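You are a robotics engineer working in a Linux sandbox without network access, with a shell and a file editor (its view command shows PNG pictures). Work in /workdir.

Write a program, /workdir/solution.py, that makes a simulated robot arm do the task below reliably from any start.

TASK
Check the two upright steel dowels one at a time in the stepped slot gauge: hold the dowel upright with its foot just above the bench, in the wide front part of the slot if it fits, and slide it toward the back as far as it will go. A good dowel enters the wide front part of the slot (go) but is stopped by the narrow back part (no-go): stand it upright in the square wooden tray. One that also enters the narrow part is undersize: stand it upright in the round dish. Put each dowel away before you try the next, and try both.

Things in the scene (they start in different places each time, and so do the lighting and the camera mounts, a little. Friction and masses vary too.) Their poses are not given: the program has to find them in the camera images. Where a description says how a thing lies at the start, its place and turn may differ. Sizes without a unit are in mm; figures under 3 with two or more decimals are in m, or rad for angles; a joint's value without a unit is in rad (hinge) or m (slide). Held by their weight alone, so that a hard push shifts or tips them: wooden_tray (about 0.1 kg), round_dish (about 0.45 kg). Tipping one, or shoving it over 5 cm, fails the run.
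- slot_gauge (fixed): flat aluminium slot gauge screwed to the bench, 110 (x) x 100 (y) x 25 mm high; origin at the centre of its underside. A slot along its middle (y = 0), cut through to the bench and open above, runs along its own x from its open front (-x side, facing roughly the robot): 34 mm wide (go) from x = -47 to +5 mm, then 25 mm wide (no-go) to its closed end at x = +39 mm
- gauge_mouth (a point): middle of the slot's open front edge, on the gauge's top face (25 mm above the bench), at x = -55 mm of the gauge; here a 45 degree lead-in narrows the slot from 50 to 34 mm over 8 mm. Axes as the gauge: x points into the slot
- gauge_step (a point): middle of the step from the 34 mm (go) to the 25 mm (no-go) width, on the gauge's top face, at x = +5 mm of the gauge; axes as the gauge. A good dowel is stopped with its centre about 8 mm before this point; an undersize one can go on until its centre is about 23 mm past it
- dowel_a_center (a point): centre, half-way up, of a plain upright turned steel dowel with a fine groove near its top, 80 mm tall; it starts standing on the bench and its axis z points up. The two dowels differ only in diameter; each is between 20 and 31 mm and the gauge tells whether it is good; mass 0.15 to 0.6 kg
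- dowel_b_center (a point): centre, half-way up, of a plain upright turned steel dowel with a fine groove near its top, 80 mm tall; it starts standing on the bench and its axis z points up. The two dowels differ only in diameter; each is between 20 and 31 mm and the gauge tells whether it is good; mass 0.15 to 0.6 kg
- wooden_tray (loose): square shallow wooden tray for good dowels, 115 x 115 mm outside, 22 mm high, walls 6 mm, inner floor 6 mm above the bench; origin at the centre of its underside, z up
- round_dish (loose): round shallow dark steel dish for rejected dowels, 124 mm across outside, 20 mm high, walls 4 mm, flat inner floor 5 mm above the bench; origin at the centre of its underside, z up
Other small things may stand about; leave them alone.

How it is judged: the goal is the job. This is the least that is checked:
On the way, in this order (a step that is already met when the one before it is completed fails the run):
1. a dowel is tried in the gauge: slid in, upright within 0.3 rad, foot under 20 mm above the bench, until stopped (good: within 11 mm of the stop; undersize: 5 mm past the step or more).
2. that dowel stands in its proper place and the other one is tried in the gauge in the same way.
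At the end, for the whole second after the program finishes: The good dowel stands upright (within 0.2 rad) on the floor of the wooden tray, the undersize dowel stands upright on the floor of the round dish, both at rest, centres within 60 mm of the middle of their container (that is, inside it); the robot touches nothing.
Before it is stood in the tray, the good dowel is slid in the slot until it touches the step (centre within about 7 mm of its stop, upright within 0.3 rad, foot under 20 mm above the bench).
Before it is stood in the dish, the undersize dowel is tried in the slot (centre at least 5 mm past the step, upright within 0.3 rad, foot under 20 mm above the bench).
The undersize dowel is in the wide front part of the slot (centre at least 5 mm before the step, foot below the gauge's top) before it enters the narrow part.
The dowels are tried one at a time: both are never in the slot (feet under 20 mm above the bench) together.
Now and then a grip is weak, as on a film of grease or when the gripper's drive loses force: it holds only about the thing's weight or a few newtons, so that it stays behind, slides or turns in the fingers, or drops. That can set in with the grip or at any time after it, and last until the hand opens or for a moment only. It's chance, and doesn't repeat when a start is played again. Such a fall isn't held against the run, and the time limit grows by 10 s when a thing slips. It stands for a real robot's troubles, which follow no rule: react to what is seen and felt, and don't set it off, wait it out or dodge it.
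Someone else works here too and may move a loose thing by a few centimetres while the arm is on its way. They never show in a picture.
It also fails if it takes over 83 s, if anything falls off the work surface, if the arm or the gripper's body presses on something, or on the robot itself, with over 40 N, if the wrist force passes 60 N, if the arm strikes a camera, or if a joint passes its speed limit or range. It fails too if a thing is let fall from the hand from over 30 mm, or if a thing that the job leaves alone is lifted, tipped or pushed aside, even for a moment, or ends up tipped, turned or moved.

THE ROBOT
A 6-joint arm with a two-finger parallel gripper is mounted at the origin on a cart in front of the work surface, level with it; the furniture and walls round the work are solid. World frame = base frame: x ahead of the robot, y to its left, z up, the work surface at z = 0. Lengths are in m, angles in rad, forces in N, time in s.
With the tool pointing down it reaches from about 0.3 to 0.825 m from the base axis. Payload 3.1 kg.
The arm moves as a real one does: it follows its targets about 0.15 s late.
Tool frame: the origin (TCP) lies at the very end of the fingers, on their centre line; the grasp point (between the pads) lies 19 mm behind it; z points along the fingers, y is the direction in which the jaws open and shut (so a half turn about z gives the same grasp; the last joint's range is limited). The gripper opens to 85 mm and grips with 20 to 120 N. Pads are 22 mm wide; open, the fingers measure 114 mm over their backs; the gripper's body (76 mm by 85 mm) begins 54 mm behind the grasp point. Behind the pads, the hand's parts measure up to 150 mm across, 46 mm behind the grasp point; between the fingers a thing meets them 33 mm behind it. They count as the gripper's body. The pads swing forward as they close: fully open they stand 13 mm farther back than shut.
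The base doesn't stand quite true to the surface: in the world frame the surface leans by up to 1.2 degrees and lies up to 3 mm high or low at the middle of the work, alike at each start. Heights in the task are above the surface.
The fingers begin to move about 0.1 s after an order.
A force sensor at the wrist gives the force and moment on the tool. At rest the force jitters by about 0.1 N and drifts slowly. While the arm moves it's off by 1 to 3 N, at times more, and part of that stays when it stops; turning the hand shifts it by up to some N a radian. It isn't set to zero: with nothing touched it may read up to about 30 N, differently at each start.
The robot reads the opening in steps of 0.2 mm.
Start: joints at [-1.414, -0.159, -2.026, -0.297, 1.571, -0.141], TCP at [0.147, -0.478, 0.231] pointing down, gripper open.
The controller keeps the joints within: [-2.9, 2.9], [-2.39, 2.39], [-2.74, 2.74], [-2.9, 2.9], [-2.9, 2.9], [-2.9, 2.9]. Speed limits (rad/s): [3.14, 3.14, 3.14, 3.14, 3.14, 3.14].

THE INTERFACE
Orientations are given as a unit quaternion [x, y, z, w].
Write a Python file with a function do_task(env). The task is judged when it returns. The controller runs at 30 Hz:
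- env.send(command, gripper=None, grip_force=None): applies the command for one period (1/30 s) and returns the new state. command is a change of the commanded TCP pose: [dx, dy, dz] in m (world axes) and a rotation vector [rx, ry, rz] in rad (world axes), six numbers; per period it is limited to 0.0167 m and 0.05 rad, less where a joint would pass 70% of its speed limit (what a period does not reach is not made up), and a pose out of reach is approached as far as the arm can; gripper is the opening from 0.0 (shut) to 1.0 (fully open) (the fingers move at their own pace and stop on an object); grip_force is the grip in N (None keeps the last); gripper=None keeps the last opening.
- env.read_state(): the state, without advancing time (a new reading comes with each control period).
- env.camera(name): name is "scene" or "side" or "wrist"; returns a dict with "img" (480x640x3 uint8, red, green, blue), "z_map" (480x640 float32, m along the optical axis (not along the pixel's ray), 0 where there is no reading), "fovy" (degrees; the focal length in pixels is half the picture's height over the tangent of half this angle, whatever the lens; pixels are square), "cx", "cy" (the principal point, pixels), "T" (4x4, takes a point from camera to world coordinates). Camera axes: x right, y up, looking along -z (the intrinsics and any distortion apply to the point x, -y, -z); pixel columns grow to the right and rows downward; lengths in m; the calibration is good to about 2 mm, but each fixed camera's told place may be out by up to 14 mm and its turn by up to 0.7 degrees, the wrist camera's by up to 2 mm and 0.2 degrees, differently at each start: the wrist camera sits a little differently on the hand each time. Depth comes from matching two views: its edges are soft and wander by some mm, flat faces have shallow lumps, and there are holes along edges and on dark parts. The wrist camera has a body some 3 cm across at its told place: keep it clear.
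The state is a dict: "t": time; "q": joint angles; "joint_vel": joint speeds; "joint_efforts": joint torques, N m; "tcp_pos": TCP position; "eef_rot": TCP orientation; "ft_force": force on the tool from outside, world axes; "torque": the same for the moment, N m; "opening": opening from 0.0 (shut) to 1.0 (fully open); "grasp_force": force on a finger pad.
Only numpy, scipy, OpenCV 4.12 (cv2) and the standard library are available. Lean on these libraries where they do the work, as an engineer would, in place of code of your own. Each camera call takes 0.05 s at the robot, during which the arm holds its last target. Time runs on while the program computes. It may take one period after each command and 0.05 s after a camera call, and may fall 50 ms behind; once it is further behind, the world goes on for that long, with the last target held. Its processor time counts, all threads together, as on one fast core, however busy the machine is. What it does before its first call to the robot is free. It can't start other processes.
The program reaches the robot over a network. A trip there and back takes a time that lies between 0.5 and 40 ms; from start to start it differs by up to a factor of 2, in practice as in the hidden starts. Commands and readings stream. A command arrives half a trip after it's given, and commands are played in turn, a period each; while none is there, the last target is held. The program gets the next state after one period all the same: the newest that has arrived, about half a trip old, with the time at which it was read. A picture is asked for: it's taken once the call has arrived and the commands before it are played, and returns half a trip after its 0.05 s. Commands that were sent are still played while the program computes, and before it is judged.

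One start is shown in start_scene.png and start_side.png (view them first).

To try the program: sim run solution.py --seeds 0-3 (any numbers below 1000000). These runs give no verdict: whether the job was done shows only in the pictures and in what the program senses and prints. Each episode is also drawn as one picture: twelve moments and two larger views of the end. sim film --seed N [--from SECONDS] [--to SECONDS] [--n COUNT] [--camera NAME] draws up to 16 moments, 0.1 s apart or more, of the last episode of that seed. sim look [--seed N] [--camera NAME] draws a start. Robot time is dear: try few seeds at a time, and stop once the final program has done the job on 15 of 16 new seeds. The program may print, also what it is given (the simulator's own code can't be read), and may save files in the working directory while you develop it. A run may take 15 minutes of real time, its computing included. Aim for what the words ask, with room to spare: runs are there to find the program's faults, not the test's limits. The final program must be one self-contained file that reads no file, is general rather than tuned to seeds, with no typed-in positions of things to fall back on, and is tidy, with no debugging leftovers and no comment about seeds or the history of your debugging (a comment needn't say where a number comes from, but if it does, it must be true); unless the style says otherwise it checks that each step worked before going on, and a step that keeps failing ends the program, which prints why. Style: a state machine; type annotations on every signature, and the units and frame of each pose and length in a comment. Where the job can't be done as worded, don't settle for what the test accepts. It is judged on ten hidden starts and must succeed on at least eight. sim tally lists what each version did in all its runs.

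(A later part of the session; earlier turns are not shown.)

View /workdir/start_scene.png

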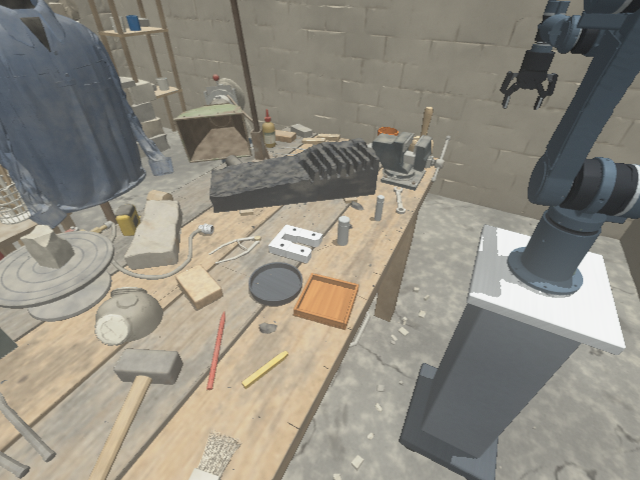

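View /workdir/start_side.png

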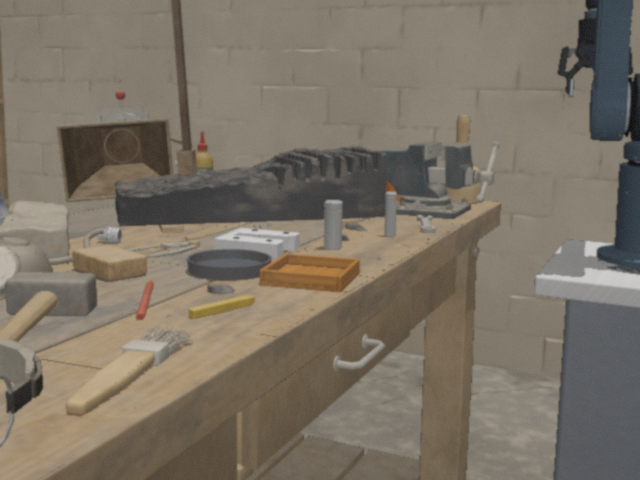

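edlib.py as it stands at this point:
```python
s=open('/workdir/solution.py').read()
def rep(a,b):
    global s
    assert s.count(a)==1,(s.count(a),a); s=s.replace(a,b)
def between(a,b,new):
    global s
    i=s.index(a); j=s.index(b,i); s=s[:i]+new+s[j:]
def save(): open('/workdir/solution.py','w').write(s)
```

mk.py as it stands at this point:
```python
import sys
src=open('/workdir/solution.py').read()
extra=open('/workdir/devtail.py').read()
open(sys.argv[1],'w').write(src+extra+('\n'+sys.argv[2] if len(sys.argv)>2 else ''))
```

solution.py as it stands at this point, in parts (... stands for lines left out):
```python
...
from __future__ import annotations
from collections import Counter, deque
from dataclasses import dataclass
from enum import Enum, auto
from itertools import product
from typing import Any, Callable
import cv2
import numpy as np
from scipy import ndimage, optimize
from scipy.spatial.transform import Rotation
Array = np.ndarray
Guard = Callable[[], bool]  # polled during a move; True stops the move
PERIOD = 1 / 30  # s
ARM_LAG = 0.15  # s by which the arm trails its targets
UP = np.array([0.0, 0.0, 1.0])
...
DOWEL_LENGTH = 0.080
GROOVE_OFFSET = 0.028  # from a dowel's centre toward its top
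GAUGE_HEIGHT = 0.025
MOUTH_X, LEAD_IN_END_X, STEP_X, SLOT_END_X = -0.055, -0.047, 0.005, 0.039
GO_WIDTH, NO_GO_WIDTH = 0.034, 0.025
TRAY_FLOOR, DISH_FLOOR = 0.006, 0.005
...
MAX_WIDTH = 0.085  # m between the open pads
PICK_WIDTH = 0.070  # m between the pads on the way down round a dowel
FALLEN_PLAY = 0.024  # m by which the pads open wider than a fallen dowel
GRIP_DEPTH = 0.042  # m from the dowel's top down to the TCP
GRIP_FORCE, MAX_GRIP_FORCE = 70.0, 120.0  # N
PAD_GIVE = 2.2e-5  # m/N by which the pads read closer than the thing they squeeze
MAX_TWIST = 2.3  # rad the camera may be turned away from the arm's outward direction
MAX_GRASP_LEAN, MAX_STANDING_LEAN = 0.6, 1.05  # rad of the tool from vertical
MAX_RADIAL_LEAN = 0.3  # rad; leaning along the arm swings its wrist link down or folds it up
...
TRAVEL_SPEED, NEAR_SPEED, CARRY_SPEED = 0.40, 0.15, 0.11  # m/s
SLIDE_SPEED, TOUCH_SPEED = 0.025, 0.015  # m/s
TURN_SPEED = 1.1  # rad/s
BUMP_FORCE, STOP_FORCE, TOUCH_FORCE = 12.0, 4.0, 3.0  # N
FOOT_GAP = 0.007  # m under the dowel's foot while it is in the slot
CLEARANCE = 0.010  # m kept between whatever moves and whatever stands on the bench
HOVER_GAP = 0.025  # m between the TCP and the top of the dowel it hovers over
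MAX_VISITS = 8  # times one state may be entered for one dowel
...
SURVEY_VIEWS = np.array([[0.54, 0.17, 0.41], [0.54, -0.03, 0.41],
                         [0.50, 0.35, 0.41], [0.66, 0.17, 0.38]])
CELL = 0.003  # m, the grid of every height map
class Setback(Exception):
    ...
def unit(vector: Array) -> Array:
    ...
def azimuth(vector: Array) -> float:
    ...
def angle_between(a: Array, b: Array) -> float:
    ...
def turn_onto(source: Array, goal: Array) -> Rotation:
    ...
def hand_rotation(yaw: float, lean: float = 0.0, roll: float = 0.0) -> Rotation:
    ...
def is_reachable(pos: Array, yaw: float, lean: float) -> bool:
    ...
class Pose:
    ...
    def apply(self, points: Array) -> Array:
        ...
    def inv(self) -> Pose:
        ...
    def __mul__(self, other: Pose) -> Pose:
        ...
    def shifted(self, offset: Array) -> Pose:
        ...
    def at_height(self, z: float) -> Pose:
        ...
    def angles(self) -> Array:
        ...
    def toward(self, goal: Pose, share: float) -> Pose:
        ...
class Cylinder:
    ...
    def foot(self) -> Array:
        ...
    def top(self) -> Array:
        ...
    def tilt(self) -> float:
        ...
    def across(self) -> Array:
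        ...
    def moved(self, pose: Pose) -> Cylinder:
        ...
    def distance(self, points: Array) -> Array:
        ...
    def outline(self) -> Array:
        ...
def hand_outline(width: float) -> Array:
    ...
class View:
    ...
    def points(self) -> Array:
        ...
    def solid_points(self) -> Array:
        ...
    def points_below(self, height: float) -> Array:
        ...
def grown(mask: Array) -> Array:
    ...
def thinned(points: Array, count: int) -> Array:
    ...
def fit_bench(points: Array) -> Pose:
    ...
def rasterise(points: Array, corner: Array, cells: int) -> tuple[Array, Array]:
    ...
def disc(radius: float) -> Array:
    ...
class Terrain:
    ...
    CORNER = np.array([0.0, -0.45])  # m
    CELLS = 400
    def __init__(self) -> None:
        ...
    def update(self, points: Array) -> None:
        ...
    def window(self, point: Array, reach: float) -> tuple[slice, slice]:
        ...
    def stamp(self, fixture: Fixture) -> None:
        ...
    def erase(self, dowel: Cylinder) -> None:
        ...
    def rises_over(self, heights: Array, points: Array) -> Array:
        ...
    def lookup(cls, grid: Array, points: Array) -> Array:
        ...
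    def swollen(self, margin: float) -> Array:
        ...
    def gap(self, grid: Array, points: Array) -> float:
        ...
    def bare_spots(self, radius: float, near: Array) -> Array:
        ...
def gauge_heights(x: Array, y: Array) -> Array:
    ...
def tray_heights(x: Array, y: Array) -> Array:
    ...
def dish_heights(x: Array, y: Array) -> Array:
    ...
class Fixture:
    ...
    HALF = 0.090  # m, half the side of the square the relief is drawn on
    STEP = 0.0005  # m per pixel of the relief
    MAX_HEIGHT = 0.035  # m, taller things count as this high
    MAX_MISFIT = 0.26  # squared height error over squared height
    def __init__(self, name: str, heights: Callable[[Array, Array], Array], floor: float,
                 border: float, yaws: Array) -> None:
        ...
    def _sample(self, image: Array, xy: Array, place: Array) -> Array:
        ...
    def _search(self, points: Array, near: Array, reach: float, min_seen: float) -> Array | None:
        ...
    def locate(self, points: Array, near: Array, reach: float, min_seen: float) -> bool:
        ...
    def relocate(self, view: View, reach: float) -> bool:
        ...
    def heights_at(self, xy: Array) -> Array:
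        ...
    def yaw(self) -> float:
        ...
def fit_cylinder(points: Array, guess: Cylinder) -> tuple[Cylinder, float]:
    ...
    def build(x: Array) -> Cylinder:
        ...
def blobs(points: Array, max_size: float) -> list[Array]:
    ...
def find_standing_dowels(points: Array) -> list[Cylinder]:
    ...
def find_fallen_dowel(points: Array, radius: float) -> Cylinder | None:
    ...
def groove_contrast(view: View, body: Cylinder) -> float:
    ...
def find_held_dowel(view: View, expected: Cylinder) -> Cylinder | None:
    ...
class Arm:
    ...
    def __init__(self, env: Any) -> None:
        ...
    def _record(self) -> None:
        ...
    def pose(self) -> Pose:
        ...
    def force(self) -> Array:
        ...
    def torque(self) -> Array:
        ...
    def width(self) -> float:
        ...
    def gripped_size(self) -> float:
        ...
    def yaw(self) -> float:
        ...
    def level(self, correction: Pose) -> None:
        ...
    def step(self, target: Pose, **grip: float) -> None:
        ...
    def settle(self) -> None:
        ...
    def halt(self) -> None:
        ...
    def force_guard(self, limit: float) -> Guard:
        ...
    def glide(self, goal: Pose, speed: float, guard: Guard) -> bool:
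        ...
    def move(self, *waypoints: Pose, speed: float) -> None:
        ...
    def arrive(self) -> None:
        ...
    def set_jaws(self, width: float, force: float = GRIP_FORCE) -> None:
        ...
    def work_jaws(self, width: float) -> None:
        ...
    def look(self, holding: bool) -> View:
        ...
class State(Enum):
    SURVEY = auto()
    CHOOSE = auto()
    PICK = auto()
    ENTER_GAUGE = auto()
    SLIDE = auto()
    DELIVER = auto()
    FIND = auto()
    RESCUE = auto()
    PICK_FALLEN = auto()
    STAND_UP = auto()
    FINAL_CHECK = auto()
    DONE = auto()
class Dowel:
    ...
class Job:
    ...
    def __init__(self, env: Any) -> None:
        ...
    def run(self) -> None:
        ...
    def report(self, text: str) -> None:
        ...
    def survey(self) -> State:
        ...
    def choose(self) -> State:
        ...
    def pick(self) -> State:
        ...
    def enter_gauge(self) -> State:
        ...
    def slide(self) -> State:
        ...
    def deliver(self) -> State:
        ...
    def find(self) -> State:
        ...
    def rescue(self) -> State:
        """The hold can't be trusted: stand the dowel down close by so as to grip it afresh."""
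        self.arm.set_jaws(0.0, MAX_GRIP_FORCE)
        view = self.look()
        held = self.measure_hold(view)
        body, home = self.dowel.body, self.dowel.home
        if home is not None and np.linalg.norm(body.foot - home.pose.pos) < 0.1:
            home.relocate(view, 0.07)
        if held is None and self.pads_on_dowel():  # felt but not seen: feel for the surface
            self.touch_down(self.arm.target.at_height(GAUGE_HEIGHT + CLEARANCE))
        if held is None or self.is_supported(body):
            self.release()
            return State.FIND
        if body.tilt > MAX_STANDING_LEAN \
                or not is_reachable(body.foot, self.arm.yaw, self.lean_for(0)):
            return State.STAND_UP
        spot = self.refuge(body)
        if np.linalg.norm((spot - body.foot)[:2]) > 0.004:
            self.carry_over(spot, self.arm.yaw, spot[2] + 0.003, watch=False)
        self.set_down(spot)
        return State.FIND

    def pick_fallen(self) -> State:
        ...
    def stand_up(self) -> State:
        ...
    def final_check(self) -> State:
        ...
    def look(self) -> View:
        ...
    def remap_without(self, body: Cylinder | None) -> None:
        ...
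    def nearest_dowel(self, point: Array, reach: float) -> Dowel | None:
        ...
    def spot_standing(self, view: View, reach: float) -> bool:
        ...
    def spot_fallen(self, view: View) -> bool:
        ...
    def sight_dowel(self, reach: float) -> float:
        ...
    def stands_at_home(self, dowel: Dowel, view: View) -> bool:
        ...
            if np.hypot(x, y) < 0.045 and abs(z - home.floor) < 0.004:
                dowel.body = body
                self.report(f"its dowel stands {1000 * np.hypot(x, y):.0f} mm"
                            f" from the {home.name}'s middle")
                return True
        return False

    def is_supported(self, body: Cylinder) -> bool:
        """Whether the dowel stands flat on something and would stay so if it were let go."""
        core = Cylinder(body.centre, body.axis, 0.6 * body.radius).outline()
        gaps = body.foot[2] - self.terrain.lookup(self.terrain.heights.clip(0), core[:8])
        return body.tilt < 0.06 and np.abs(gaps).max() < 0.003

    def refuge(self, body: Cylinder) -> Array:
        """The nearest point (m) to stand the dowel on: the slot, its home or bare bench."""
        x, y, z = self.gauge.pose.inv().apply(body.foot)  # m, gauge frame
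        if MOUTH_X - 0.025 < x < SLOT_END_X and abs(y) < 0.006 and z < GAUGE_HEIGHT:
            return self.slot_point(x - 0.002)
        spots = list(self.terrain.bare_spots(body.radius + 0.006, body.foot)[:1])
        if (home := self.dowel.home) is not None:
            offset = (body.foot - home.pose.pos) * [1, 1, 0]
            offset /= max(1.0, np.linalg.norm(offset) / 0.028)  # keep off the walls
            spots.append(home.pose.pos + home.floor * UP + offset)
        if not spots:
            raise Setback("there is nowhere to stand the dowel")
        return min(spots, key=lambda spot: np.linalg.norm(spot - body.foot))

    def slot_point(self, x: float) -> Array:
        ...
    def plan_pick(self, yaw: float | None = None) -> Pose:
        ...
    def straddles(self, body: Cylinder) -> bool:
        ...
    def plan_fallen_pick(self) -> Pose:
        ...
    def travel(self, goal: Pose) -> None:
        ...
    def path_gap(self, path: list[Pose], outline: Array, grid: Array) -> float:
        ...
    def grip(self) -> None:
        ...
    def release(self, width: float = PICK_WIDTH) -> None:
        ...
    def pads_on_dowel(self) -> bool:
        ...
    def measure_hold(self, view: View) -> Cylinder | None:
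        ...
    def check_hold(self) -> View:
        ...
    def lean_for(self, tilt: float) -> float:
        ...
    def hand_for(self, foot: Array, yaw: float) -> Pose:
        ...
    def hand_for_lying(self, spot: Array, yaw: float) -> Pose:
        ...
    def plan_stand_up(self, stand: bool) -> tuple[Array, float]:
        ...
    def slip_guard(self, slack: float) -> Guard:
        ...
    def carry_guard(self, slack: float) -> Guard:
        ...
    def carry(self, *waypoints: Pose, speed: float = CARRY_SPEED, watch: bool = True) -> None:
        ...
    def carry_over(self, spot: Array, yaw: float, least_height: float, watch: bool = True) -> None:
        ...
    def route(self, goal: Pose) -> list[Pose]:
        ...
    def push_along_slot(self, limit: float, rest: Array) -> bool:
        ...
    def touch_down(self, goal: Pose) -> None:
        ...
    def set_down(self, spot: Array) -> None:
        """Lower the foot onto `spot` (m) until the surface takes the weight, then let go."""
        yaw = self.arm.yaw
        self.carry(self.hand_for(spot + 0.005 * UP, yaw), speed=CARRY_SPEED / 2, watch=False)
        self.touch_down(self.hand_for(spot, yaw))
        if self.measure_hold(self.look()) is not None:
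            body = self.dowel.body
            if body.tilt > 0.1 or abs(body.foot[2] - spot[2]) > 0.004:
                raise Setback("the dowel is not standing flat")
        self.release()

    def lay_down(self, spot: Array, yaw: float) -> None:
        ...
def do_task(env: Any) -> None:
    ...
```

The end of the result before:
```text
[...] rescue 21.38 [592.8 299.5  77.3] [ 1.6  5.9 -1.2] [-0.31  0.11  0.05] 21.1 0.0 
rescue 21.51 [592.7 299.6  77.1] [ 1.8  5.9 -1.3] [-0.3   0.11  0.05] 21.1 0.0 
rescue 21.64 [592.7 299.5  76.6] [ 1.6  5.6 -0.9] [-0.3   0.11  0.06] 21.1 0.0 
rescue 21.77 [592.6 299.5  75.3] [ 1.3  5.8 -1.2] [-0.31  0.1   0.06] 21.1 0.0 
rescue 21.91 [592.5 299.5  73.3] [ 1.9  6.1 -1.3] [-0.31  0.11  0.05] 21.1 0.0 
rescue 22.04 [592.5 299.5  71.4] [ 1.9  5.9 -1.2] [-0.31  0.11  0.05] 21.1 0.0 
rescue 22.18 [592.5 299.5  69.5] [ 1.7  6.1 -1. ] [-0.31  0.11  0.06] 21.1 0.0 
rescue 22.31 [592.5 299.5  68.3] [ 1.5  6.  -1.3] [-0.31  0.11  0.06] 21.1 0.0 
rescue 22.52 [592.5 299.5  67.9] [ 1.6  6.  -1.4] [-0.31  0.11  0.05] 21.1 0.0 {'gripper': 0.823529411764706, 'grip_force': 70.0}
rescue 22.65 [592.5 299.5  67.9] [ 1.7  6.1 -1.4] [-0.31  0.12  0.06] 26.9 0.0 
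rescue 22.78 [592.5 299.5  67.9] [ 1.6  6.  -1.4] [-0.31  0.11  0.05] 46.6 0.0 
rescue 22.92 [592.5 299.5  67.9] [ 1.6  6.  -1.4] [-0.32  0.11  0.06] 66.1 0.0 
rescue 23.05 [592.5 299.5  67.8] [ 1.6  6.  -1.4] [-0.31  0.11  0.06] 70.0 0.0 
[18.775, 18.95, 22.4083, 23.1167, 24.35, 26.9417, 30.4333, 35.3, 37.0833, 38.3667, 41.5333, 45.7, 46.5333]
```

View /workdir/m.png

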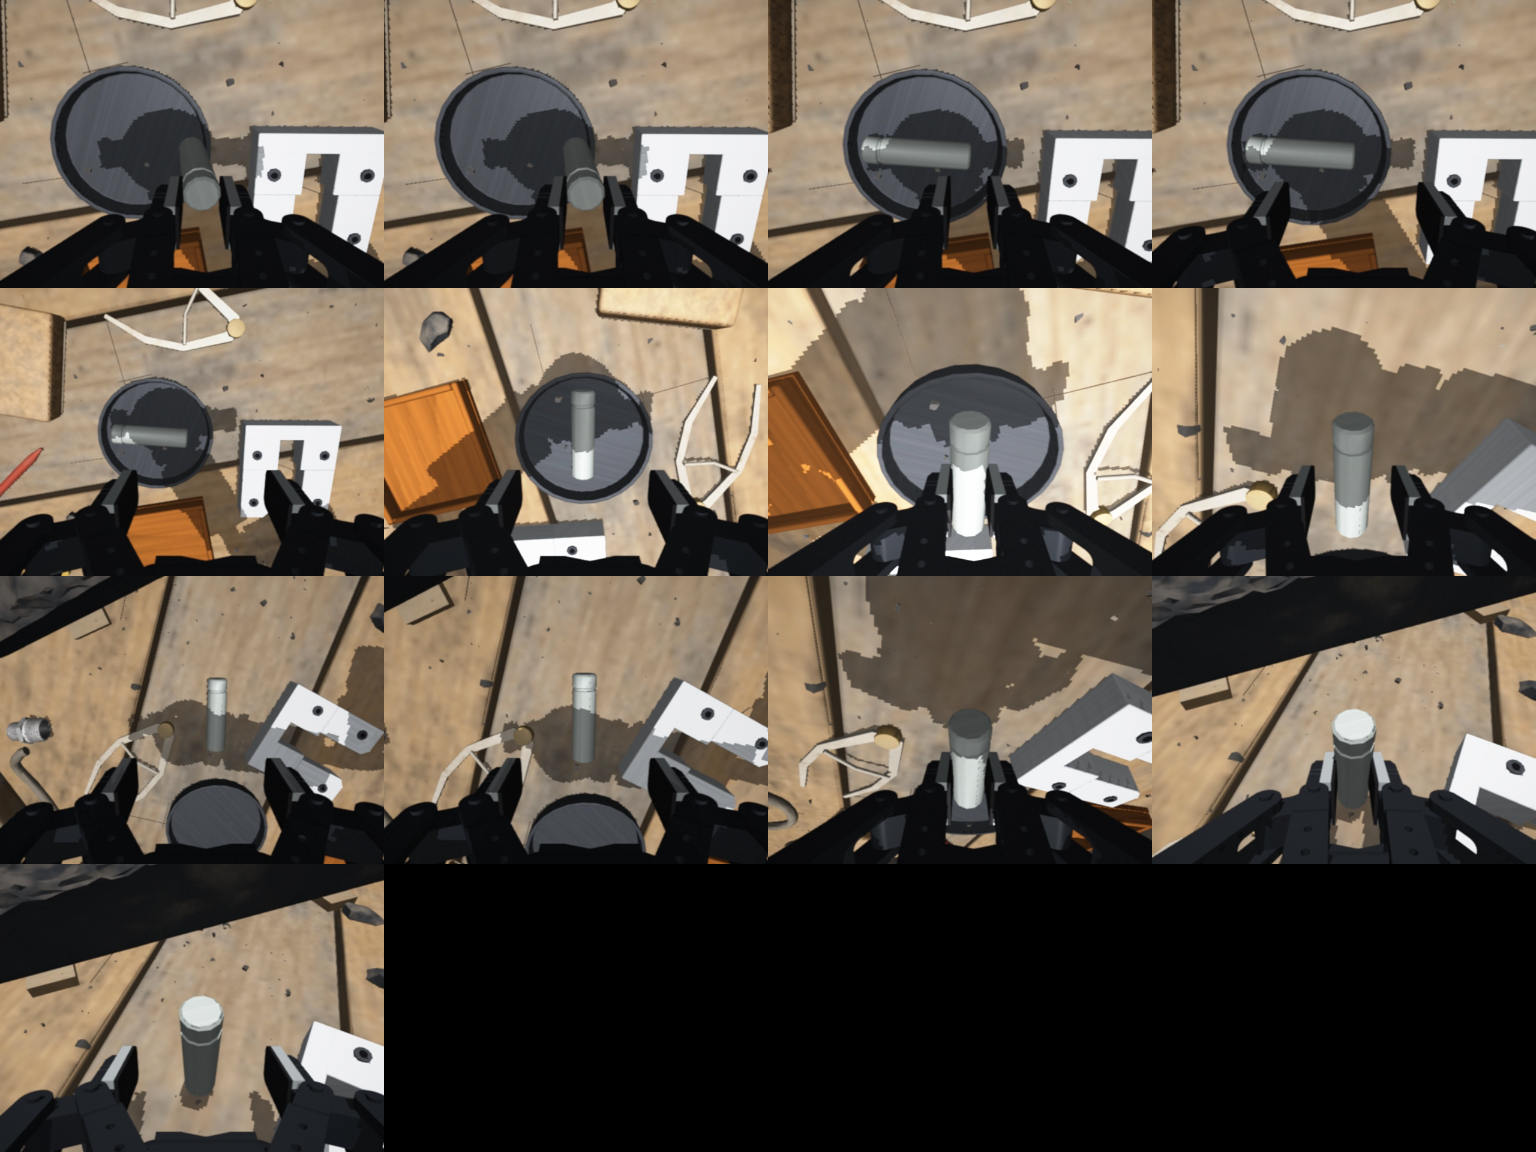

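```bash
cd /workdir; cat > ed.py <<'E'
from edlib import *
between("    def is_supported(","    def refuge(",'''    def resting_spot(self, body: Cylinder) -> Array | None:
        """The point (m) under the foot, if the dowel has landed on something wide enough for it."""
        ring = Cylinder(body.foot + DOWEL_LENGTH / 2 * UP, UP, 0.6 * body.radius).outline()[:8]
        height = max(0.0, float(self.terrain.lookup(self.terrain.heights, ring).min()))  # m
        if body.foot[2] - body.radius * np.sin(body.tilt) > height + 0.003:
            return None
        return np.append(body.foot[:2], height)

''')
rep("        if held is None or self.is_supported(body):\n","        spot = self.resting_spot(body)\n        stays_up = spot is not None and body.tilt < body.radius / DOWEL_LENGTH  # half its tipping angle\n        if held is None or stays_up:\n")
rep("        stays_up = spot is not None and body.tilt < body.radius / DOWEL_LENGTH  # half its tipping angle\n        if held is None or stays_up:\n","        safe_tilt = body.radius / DOWEL_LENGTH  # rad, half of what would tip it over\n        if held is None or (spot is not None and body.tilt < safe_tilt):\n")
rep("        spot = self.refuge(body)\n","        if spot is None:\n            spot = self.refuge(body)\n")
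rep("if body.tilt > 0.1 or abs(","if body.tilt > body.radius / DOWEL_LENGTH or abs(")
save()
E
python3 ed.py; awk 'length>100{print FNR": "$0}' solution.py; python3 mk.py dev2.py "FAULT=loose(plan4)"; rm d/r_*; sim run dev2.py --seeds 12
```

```text
seed 12: ran (48.7 s, 1.37 s of it while the program computed)
  peaks (forces smoothed over 0.04 s; joint_speed as a share of its limit): {'wrist_N': 9.66, 'joint_speed': 0.42}
  printed:
      7.7 s  holding a dowel 20.8 mm across, 2.5 N
     15.5 s  stopped +24.3 mm from the step: undersize
    INJECT loose deliver 17.7667 [0.583 0.266 0.075]
     18.7 s  DELIVER: the dowel slipped 30 mm and turned 0.08 rad
     22.1 s  holding a dowel 20.8 mm across, 2.7 N
     26.0 s  its dowel stands 2 mm from the dish's middle
     31.0 s  holding a dowel 30.1 mm across, 5.4 N
     38.3 s  stopped -8.1 mm from the step: good
     45.2 s  its dowel stands 2 mm from the tray's middle
     46.9 s  its dowel stands 2 mm from the dish's middle
     46.9 s  its dowel stands 3 mm from the tray's middle
     46.9 s  both dowels are tried and stand where they belong
    survey@0.0 choose@2.9 pick@2.9 enter_gauge@7.7 slide@10.0 deliver@16.2 (halt 17.9) rescue@18.7 find@19.5 pick@19.5 deliver@22.1 (halt 25.2) find@26.0 choose@26.0 pick@26.0 enter_gauge@31.0 slide@34.7 deliver@39.1 (halt 44.3) find@45.1 choose@45.2 final_check@45.2
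    gauge (array([0.537, 0.196]), -0.19) [array([0.455, 0.354]), array([0.604, 0.33 ])]
    /workdir/d/r_0.pkl
seed 12 drawn, picture: /workdir/pics/film_25_12.png
1 run
```

```bash
cd /workdir; md5sum solution.py; sim run solution.py --seeds 100-103 | tee f1.txt
```

```bash
cd /workdir; sim run solution.py --seeds 104-107 | tee f2.txt
```

```text
cd1f81248f0ee67f5b3d854fd398ea4a  solution.py
seed 100: ran (45.89 s, 1.57 s of it while the program computed)
  peaks (forces smoothed over 0.04 s; joint_speed as a share of its limit): {'wrist_N': 8.81, 'joint_speed': 0.39}
  printed:
      8.0 s  holding a dowel 30.1 mm across, 4.4 N
     15.2 s  stopped -8.1 mm from the step: good
     21.9 s  its dowel stands 2 mm from the tray's middle
     27.1 s  holding a dowel 20.8 mm across, 2.8 N
     36.2 s  stopped +23.7 mm from the step: undersize
     42.6 s  its dowel stands 2 mm from the dish's middle
     44.3 s  its dowel stands 4 mm from the tray's middle
     44.3 s  its dowel stands 5 mm from the dish's middle
     44.3 s  both dowels are tried and stand where they belong
seed 101: ran (44.89 s, 1.12 s of it while the program computed)
  peaks (forces smoothed over 0.04 s; joint_speed as a share of its limit): {'wrist_N': 10.34, 'joint_speed': 0.43}
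  printed:
      7.8 s  holding a dowel 20.8 mm across, 2.4 N
     16.3 s  stopped +23.2 mm from the step: undersize
     23.1 s  its dowel stands 2 mm from the dish's middle
     28.0 s  holding a dowel 30.1 mm across, 3.6 N
     35.1 s  stopped -8.8 mm from the step: good
     41.6 s  its dowel stands 3 mm from the tray's middle
     43.4 s  its dowel stands 2 mm from the dish's middle
     43.4 s  its dowel stands 4 mm from the tray's middle
     43.4 s  both dowels are tried and stand where they belong
seed 102: ran (56.95 s, 2.53 s of it while the program computed)
  peaks (forces smoothed over 0.04 s; joint_speed as a share of its limit): {'wrist_N': 10.51, 'joint_speed': 0.41}; upsets: ['dowel_a was moved 26 mm at 4.7 s']
  printed:
      9.3 s  holding a dowel 20.8 mm across, 1.7 N
     16.3 s  stopped +23.0 mm from the step: undersize
     23.1 s  its dowel stands 2 mm from the dish's middle
     27.7 s  holding a dowel 30.1 mm across, 4.5 N
     34.4 s  SLIDE: the dowel slipped 4 mm and turned 0.12 rad
     40.1 s  holding a dowel 30.1 mm across, 4.6 N
     46.7 s  stopped -8.8 mm from the step: good
     53.4 s  its dowel stands 2 mm from the tray's middle
     55.3 s  its dowel stands 3 mm from the dish's middle
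     55.3 s  its dowel stands 1 mm from the tray's middle
     55.3 s  both dowels are tried and stand where they belong
seed 103: ran (46.56 s, 2.52 s of it while the program computed)
  peaks (forces smoothed over 0.04 s; joint_speed as a share of its limit): {'wrist_N': 11.46, 'joint_speed': 0.42}; upsets: ['dowel_a was moved 18 mm at 4.7 s']
  printed:
      8.5 s  holding a dowel 30.1 mm across, 3.3 N
     14.5 s  stopped -8.6 mm from the step: good
     21.1 s  its dowel stands 3 mm from the tray's middle
     26.8 s  holding a dowel 20.8 mm across, 2.6 N
     36.3 s  stopped +23.1 mm from the step: undersize
     42.9 s  its dowel stands 2 mm from the dish's middle
     45.0 s  its dowel stands 4 mm from the tray's middle
     45.0 s  its dowel stands 1 mm from the dish's middle
     45.0 s  both dowels are tried and stand where they belong
seed 100 drawn, picture: /workdir/pics/film_29_100.png
seed 101 drawn, picture: /workdir/pics/film_29_101.png
seed 102 drawn, picture: /workdir/pics/film_29_102.png
seed 103 drawn, picture: /workdir/pics/film_29_103.png
4 run
```

```text
seed 104: ran (42.95 s, 1.9 s of it while the program computed)
  peaks (forces smoothed over 0.04 s; joint_speed as a share of its limit): {'wrist_N': 9.75, 'joint_speed': 0.43}
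  printed:
      8.0 s  holding a dowel 30.1 mm across, 4.9 N
     13.4 s  stopped -8.6 mm from the step: good
     20.1 s  its dowel stands 2 mm from the tray's middle
     25.0 s  holding a dowel 20.8 mm across, 2.0 N
     33.1 s  stopped +23.6 mm from the step: undersize
     39.7 s  its dowel stands 2 mm from the dish's middle
     41.4 s  its dowel stands 4 mm from the tray's middle
     41.4 s  its dowel stands 2 mm from the dish's middle
     41.4 s  both dowels are tried and stand where they belong
seed 105: ran (45.4 s, 1.77 s of it while the program computed)
  peaks (forces smoothed over 0.04 s; joint_speed as a share of its limit): {'wrist_N': 9.58, 'joint_speed': 0.39}; upsets: ['dowel_a was moved 29 mm at 4.3 s']
  printed:
      8.9 s  holding a dowel 20.8 mm across, 2.5 N
     16.8 s  stopped +23.9 mm from the step: undersize
     23.8 s  its dowel stands 2 mm from the dish's middle
     28.9 s  holding a dowel 30.1 mm across, 4.1 N
     35.6 s  stopped -7.6 mm from the step: good
     42.0 s  its dowel stands 3 mm from the tray's middle
     43.8 s  its dowel stands 2 mm from the dish's middle
     43.8 s  its dowel stands 4 mm from the tray's middle
     43.8 s  both dowels are tried and stand where they belong
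seed 106: ran (46.5 s, 2.17 s of it while the program computed)
  peaks (forces smoothed over 0.04 s; joint_speed as a share of its limit): {'wrist_N': 9.13, 'joint_speed': 0.42}
  printed:
      8.0 s  holding a dowel 30.1 mm across, 4.2 N
     13.8 s  stopped -9.3 mm from the step: good
     20.9 s  its dowel stands 1 mm from the tray's middle
     26.1 s  holding a dowel 20.8 mm across, 1.9 N
     35.5 s  stopped +22.2 mm from the step: undersize
     43.1 s  its dowel stands 2 mm from the dish's middle
     45.0 s  its dowel stands 1 mm from the tray's middle
     45.0 s  its dowel stands 4 mm from the dish's middle
     45.0 s  both dowels are tried and stand where they belong
seed 107: ran (47.87 s, 1.57 s of it while the program computed)
  peaks (forces smoothed over 0.04 s; joint_speed as a share of its limit): {'wrist_N': 9.19, 'joint_speed': 0.38}
  printed:
      7.9 s  PICK: the dowel slipped 11 mm and turned 0.00 rad
     11.2 s  holding a dowel 20.8 mm across, 2.7 N
     18.1 s  stopped +24.2 mm from the step: undersize
     25.2 s  its dowel stands 1 mm from the dish's middle
     30.3 s  holding a dowel 30.1 mm across, 4.7 N
     37.6 s  stopped -7.6 mm from the step: good
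     44.5 s  its dowel stands 3 mm from the tray's middle
     46.3 s  its dowel stands 2 mm from the dish's middle
     46.3 s  its dowel stands 4 mm from the tray's middle
     46.3 s  both dowels are tried and stand where they belong
seed 104 drawn, picture: /workdir/pics/film_33_104.png
seed 105 drawn, picture: /workdir/pics/film_33_105.png
seed 106 drawn, picture: /workdir/pics/film_33_106.png
seed 107 drawn, picture: /workdir/pics/film_33_107.png
4 run
```

```bash
cd /workdir; sim run solution.py --seeds 108-111 | tee f3.txt
```

```bash
cd /workdir; sim run solution.py --seeds 112-115 | tee f4.txt
```

```text
seed 108: ran (44.66 s, 1.34 s of it while the program computed)
  peaks (forces smoothed over 0.04 s; joint_speed as a share of its limit): {'wrist_N': 9.44, 'joint_speed': 0.42}; upsets: ['dowel_a was moved 27 mm at 4.1 s']
  printed:
      8.7 s  holding a dowel 20.8 mm across, 2.5 N
     16.2 s  stopped +23.4 mm from the step: undersize
     22.9 s  its dowel stands 1 mm from the dish's middle
     28.0 s  holding a dowel 30.1 mm across, 3.6 N
     35.0 s  stopped -9.0 mm from the step: good
     41.4 s  its dowel stands 2 mm from the tray's middle
     43.1 s  its dowel stands 1 mm from the dish's middle
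     43.1 s  its dowel stands 2 mm from the tray's middle
     43.1 s  both dowels are tried and stand where they belong
seed 109: ran (47.22 s, 1.91 s of it while the program computed)
  peaks (forces smoothed over 0.04 s; joint_speed as a share of its limit): {'wrist_N': 9.38, 'joint_speed': 0.4}
  printed:
      8.1 s  holding a dowel 30.1 mm across, 4.8 N
     14.0 s  stopped -7.9 mm from the step: good
     21.1 s  its dowel stands 2 mm from the tray's middle
     26.2 s  holding a dowel 20.8 mm across, 1.8 N
     36.0 s  stopped +24.1 mm from the step: undersize
     43.7 s  its dowel stands 2 mm from the dish's middle
     45.6 s  its dowel stands 4 mm from the tray's middle
     45.6 s  its dowel stands 2 mm from the dish's middle
     45.6 s  both dowels are tried and stand where they belong
seed 110: ran (44.41 s, 2.03 s of it while the program computed)
  peaks (forces smoothed over 0.04 s; joint_speed as a share of its limit): {'wrist_N': 9.3, 'joint_speed': 0.4}
  printed:
      8.4 s  holding a dowel 20.8 mm across, 2.3 N
     16.2 s  stopped +23.7 mm from the step: undersize
     22.4 s  its dowel stands 1 mm from the dish's middle
     27.3 s  holding a dowel 30.1 mm across, 4.7 N
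     34.3 s  stopped -8.1 mm from the step: good
     41.0 s  its dowel stands 3 mm from the tray's middle
     42.9 s  its dowel stands 2 mm from the dish's middle
     42.9 s  its dowel stands 3 mm from the tray's middle
     42.9 s  both dowels are tried and stand where they belong
seed 111: ran (44.32 s, 2.29 s of it while the program computed)
  peaks (forces smoothed over 0.04 s; joint_speed as a share of its limit): {'wrist_N': 9.47, 'joint_speed': 0.41}
  printed:
      8.4 s  holding a dowel 30.1 mm across, 4.8 N
     14.3 s  stopped -8.0 mm from the step: good
     21.1 s  its dowel stands 3 mm from the tray's middle
     25.9 s  holding a dowel 20.8 mm across, 2.5 N
     34.2 s  stopped +24.2 mm from the step: undersize
     40.9 s  its dowel stands 2 mm from the dish's middle
     42.7 s  its dowel stands 6 mm from the tray's middle
     42.7 s  its dowel stands 2 mm from the dish's middle
     42.7 s  both dowels are tried and stand where they belong
seed 108 drawn, picture: /workdir/pics/film_37_108.png
seed 109 drawn, picture: /workdir/pics/film_37_109.png
seed 110 drawn, picture: /workdir/pics/film_37_110.png
seed 111 drawn, picture: /workdir/pics/film_37_111.png
4 run
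```

```text
seed 112: ran (49.38 s, 1.26 s of it while the program computed)
  peaks (forces smoothed over 0.04 s; joint_speed as a share of its limit): {'wrist_N': 10.8, 'joint_speed': 0.41}
  printed:
      7.8 s  holding a dowel 30.1 mm across, 3.9 N
     13.8 s  stopped -8.1 mm from the step: good
     21.1 s  its dowel stands 3 mm from the tray's middle
     26.1 s  PICK: the grip has lost its force
     30.6 s  holding a dowel 20.8 mm across, 1.9 N
     39.1 s  stopped +23.2 mm from the step: undersize
     46.2 s  its dowel stands 2 mm from the dish's middle
     48.0 s  its dowel stands 4 mm from the tray's middle
     48.0 s  its dowel stands 1 mm from the dish's middle
     48.0 s  both dowels are tried and stand where they belong
seed 113: ran (43.91 s, 1.65 s of it while the program computed)
  peaks (forces smoothed over 0.04 s; joint_speed as a share of its limit): {'wrist_N': 10.16, 'joint_speed': 0.43}
  printed:
      8.0 s  holding a dowel 20.8 mm across, 2.0 N
     15.7 s  stopped +23.2 mm from the step: undersize
     22.2 s  its dowel stands 1 mm from the dish's middle
     26.9 s  holding a dowel 30.1 mm across, 5.3 N
     33.9 s  stopped -8.7 mm from the step: good
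     40.2 s  its dowel stands 2 mm from the tray's middle
     42.3 s  its dowel stands 3 mm from the dish's middle
     42.3 s  its dowel stands 2 mm from the tray's middle
     42.3 s  both dowels are tried and stand where they belong
seed 114: ran (43.58 s, 1.56 s of it while the program computed)
  peaks (forces smoothed over 0.04 s; joint_speed as a share of its limit): {'wrist_N': 9.59, 'joint_speed': 0.44}
  printed:
      7.8 s  holding a dowel 30.1 mm across, 4.1 N
     14.0 s  stopped -7.4 mm from the step: good
     20.1 s  its dowel stands 2 mm from the tray's middle
     24.8 s  holding a dowel 20.8 mm across, 2.7 N
     33.7 s  stopped +24.6 mm from the step: undersize
     40.1 s  its dowel stands 1 mm from the dish's middle
     42.0 s  its dowel stands 4 mm from the tray's middle
     42.0 s  its dowel stands 0 mm from the dish's middle
     42.0 s  both dowels are tried and stand where they belong
seed 115: ran (43.73 s, 0.97 s of it while the program computed)
  peaks (forces smoothed over 0.04 s; joint_speed as a share of its limit): {'wrist_N': 10.59, 'joint_speed': 0.4}
  printed:
      7.3 s  holding a dowel 20.8 mm across, 2.6 N
     14.6 s  stopped +24.1 mm from the step: undersize
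     20.9 s  its dowel stands 2 mm from the dish's middle
     25.7 s  holding a dowel 30.1 mm across, 3.8 N
     33.2 s  stopped -8.1 mm from the step: good
     40.5 s  its dowel stands 3 mm from the tray's middle
     42.3 s  its dowel stands 2 mm from the dish's middle
     42.3 s  its dowel stands 4 mm from the tray's middle
     42.3 s  both dowels are tried and stand where they belong
seed 112 drawn, picture: /workdir/pics/film_41_112.png
seed 113 drawn, picture: /workdir/pics/film_41_113.png
seed 114 drawn, picture: /workdir/pics/film_41_114.png
seed 115 drawn, picture: /workdir/pics/film_41_115.png
4 run
```

```bash
cd /workdir; python3 -c "
import cv2,glob,numpy as np
a=[]
for s in range(100,116):
    im=cv2.imread(glob.glob(f'pics/film_*_{s}.png')[0]); c=cv2.resize(im[850:1030,700:1060],None,fx=1.2,fy=1.2); cv2.putText(c,str(s),(5,20),0,.7,(0,255,255),2); a.append(cv2.convertScaleAbs(c,alpha=1.4))
cv2.imwrite('m.png',np.vstack([np.hstack(a[i:i+4]) for i in range(0,16,4)]))"; sim tally; md5sum solution.py; python3 - <<'E'
import ast
t=ast.parse(open('/workdir/solution.py').read())
print([f.name for f in ast.walk(t) if isinstance(f,ast.FunctionDef) and (f.returns is None or any(a.annotation is None and a.arg not in('self','cls') for a in f.args.args+f.args.kwonlyargs))])
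E
grep -n -i "seed\|debug\|open(" solution.py; sim film --seed 102 --from 32 --to 41 --n 12 --camera side
```

View /workdir/m.png

```text
versions 1-1: 1 runs
version 2, p1.py: 1 runs, on seeds 0; peak wrist force 3 N, highest fall 0 mm, largest shift of a thing to be left alone 0 mm
version 3, p2.py: 1 runs, on seeds 0; peak wrist force 15 N, highest fall 0 mm, largest shift of a thing to be left alone 0 mm
version 4, dev.py: 2 runs, on seeds 0-1; peak wrist force 20 N, highest fall 0 mm, largest shift of a thing to be left alone 0 mm
version 5, dev.py: 4 runs, on seeds 0-3; peak wrist force 21 N, highest fall 0 mm, largest shift of a thing to be left alone 0 mm
version 6, dev.py: 2 runs, on seeds 1-2; peak wrist force 25 N, highest fall 0 mm, largest shift of a thing to be left alone 0 mm
version 7, dev.py: 2 runs, on seeds 2-3; peak wrist force 12 N, highest fall 0 mm, largest shift of a thing to be left alone 0 mm
version 8, dev.py: 1 runs, on seeds 2; peak wrist force 15 N, highest fall 0 mm, largest shift of a thing to be left alone 0 mm
version 9, dev2.py: 2 runs, on seeds 4-5; peak wrist force 13 N, highest fall 8 mm, largest shift of a thing to be left alone 0 mm
version 10, dev.py: 4 runs, on seeds 10-13; peak wrist force 11 N, highest fall 0 mm, largest shift of a thing to be left alone 0 mm
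version 11, dev2.py: 4 runs, on seeds 10-13; peak wrist force 11 N, highest fall 6 mm, largest shift of a thing to be left alone 0 mm
version 12, dev2.py: 1 runs, on seeds 12; peak wrist force 10 N, highest fall 2 mm, largest shift of a thing to be left alone 0 mm
version 13, solution.py as it stands: 16 runs, on seeds 100-115; peak wrist force 12 N, highest fall 1 mm, largest shift of a thing to be left alone 0 mm
cd1f81248f0ee67f5b3d854fd398ea4a  solution.py
[]
picture: /workdir/pics/part_2_102.png
```

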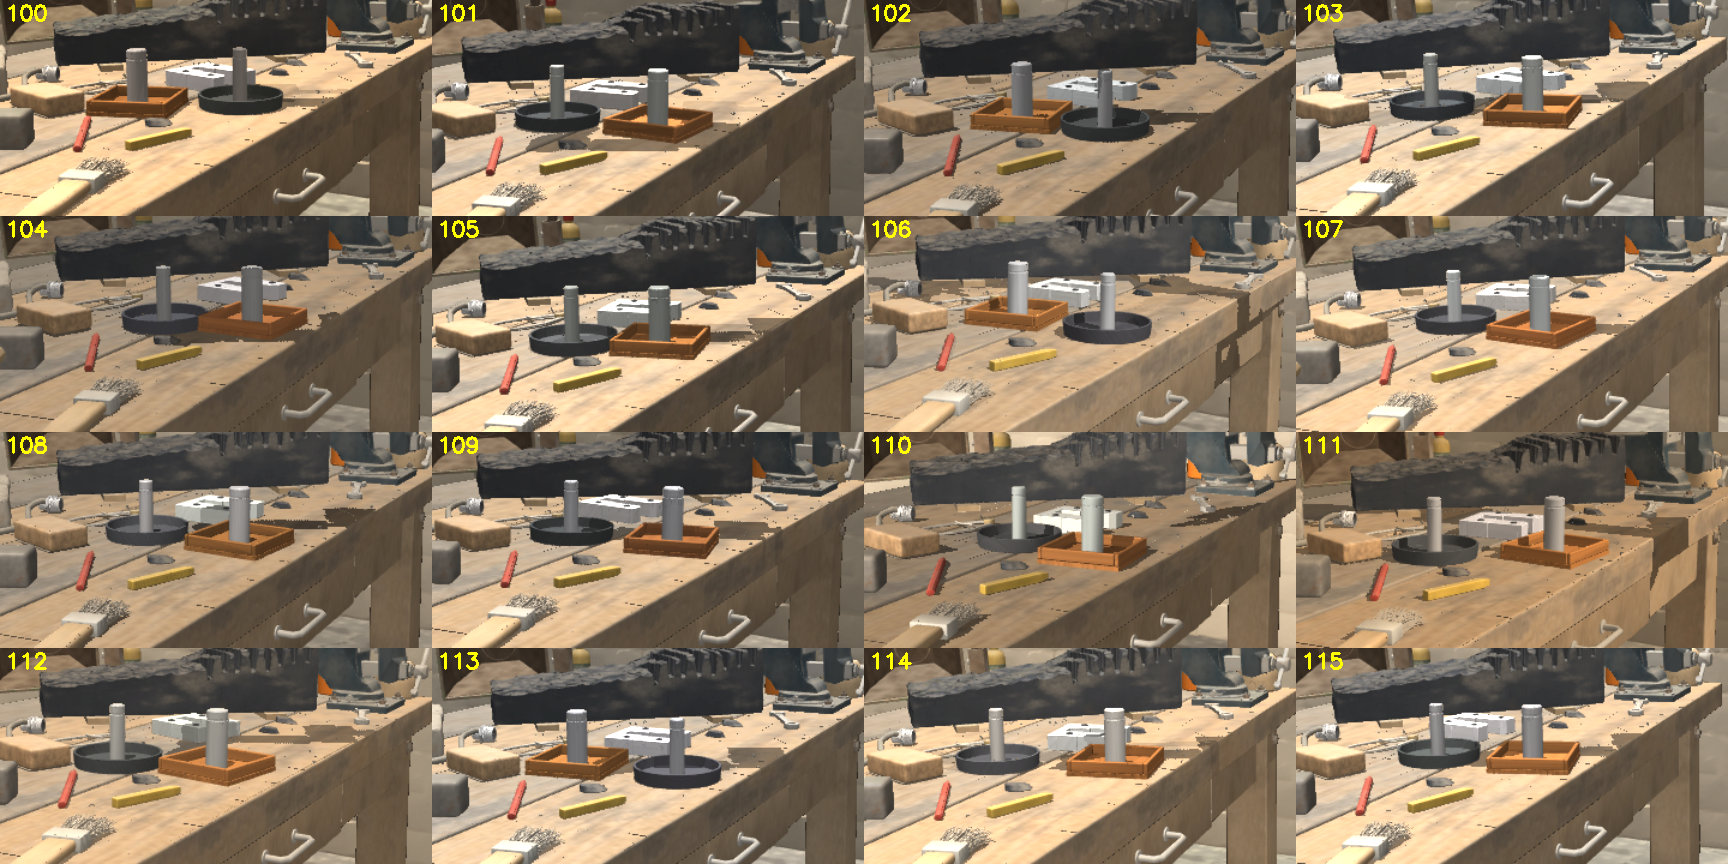

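```bash
cd /workdir; rm -rf d old __pycache__ a[0-9]*.py p[0-2].py per.py u.py off.py lg.py sal.py ed.py edlib.py mk.py dev*.py m.png m2.png f[1-4].txt; ls; md5sum solution.py
```

```text
pics
solution.py
start_scene.png
start_side.png
cd1f81248f0ee67f5b3d854fd398ea4a  solution.py
```

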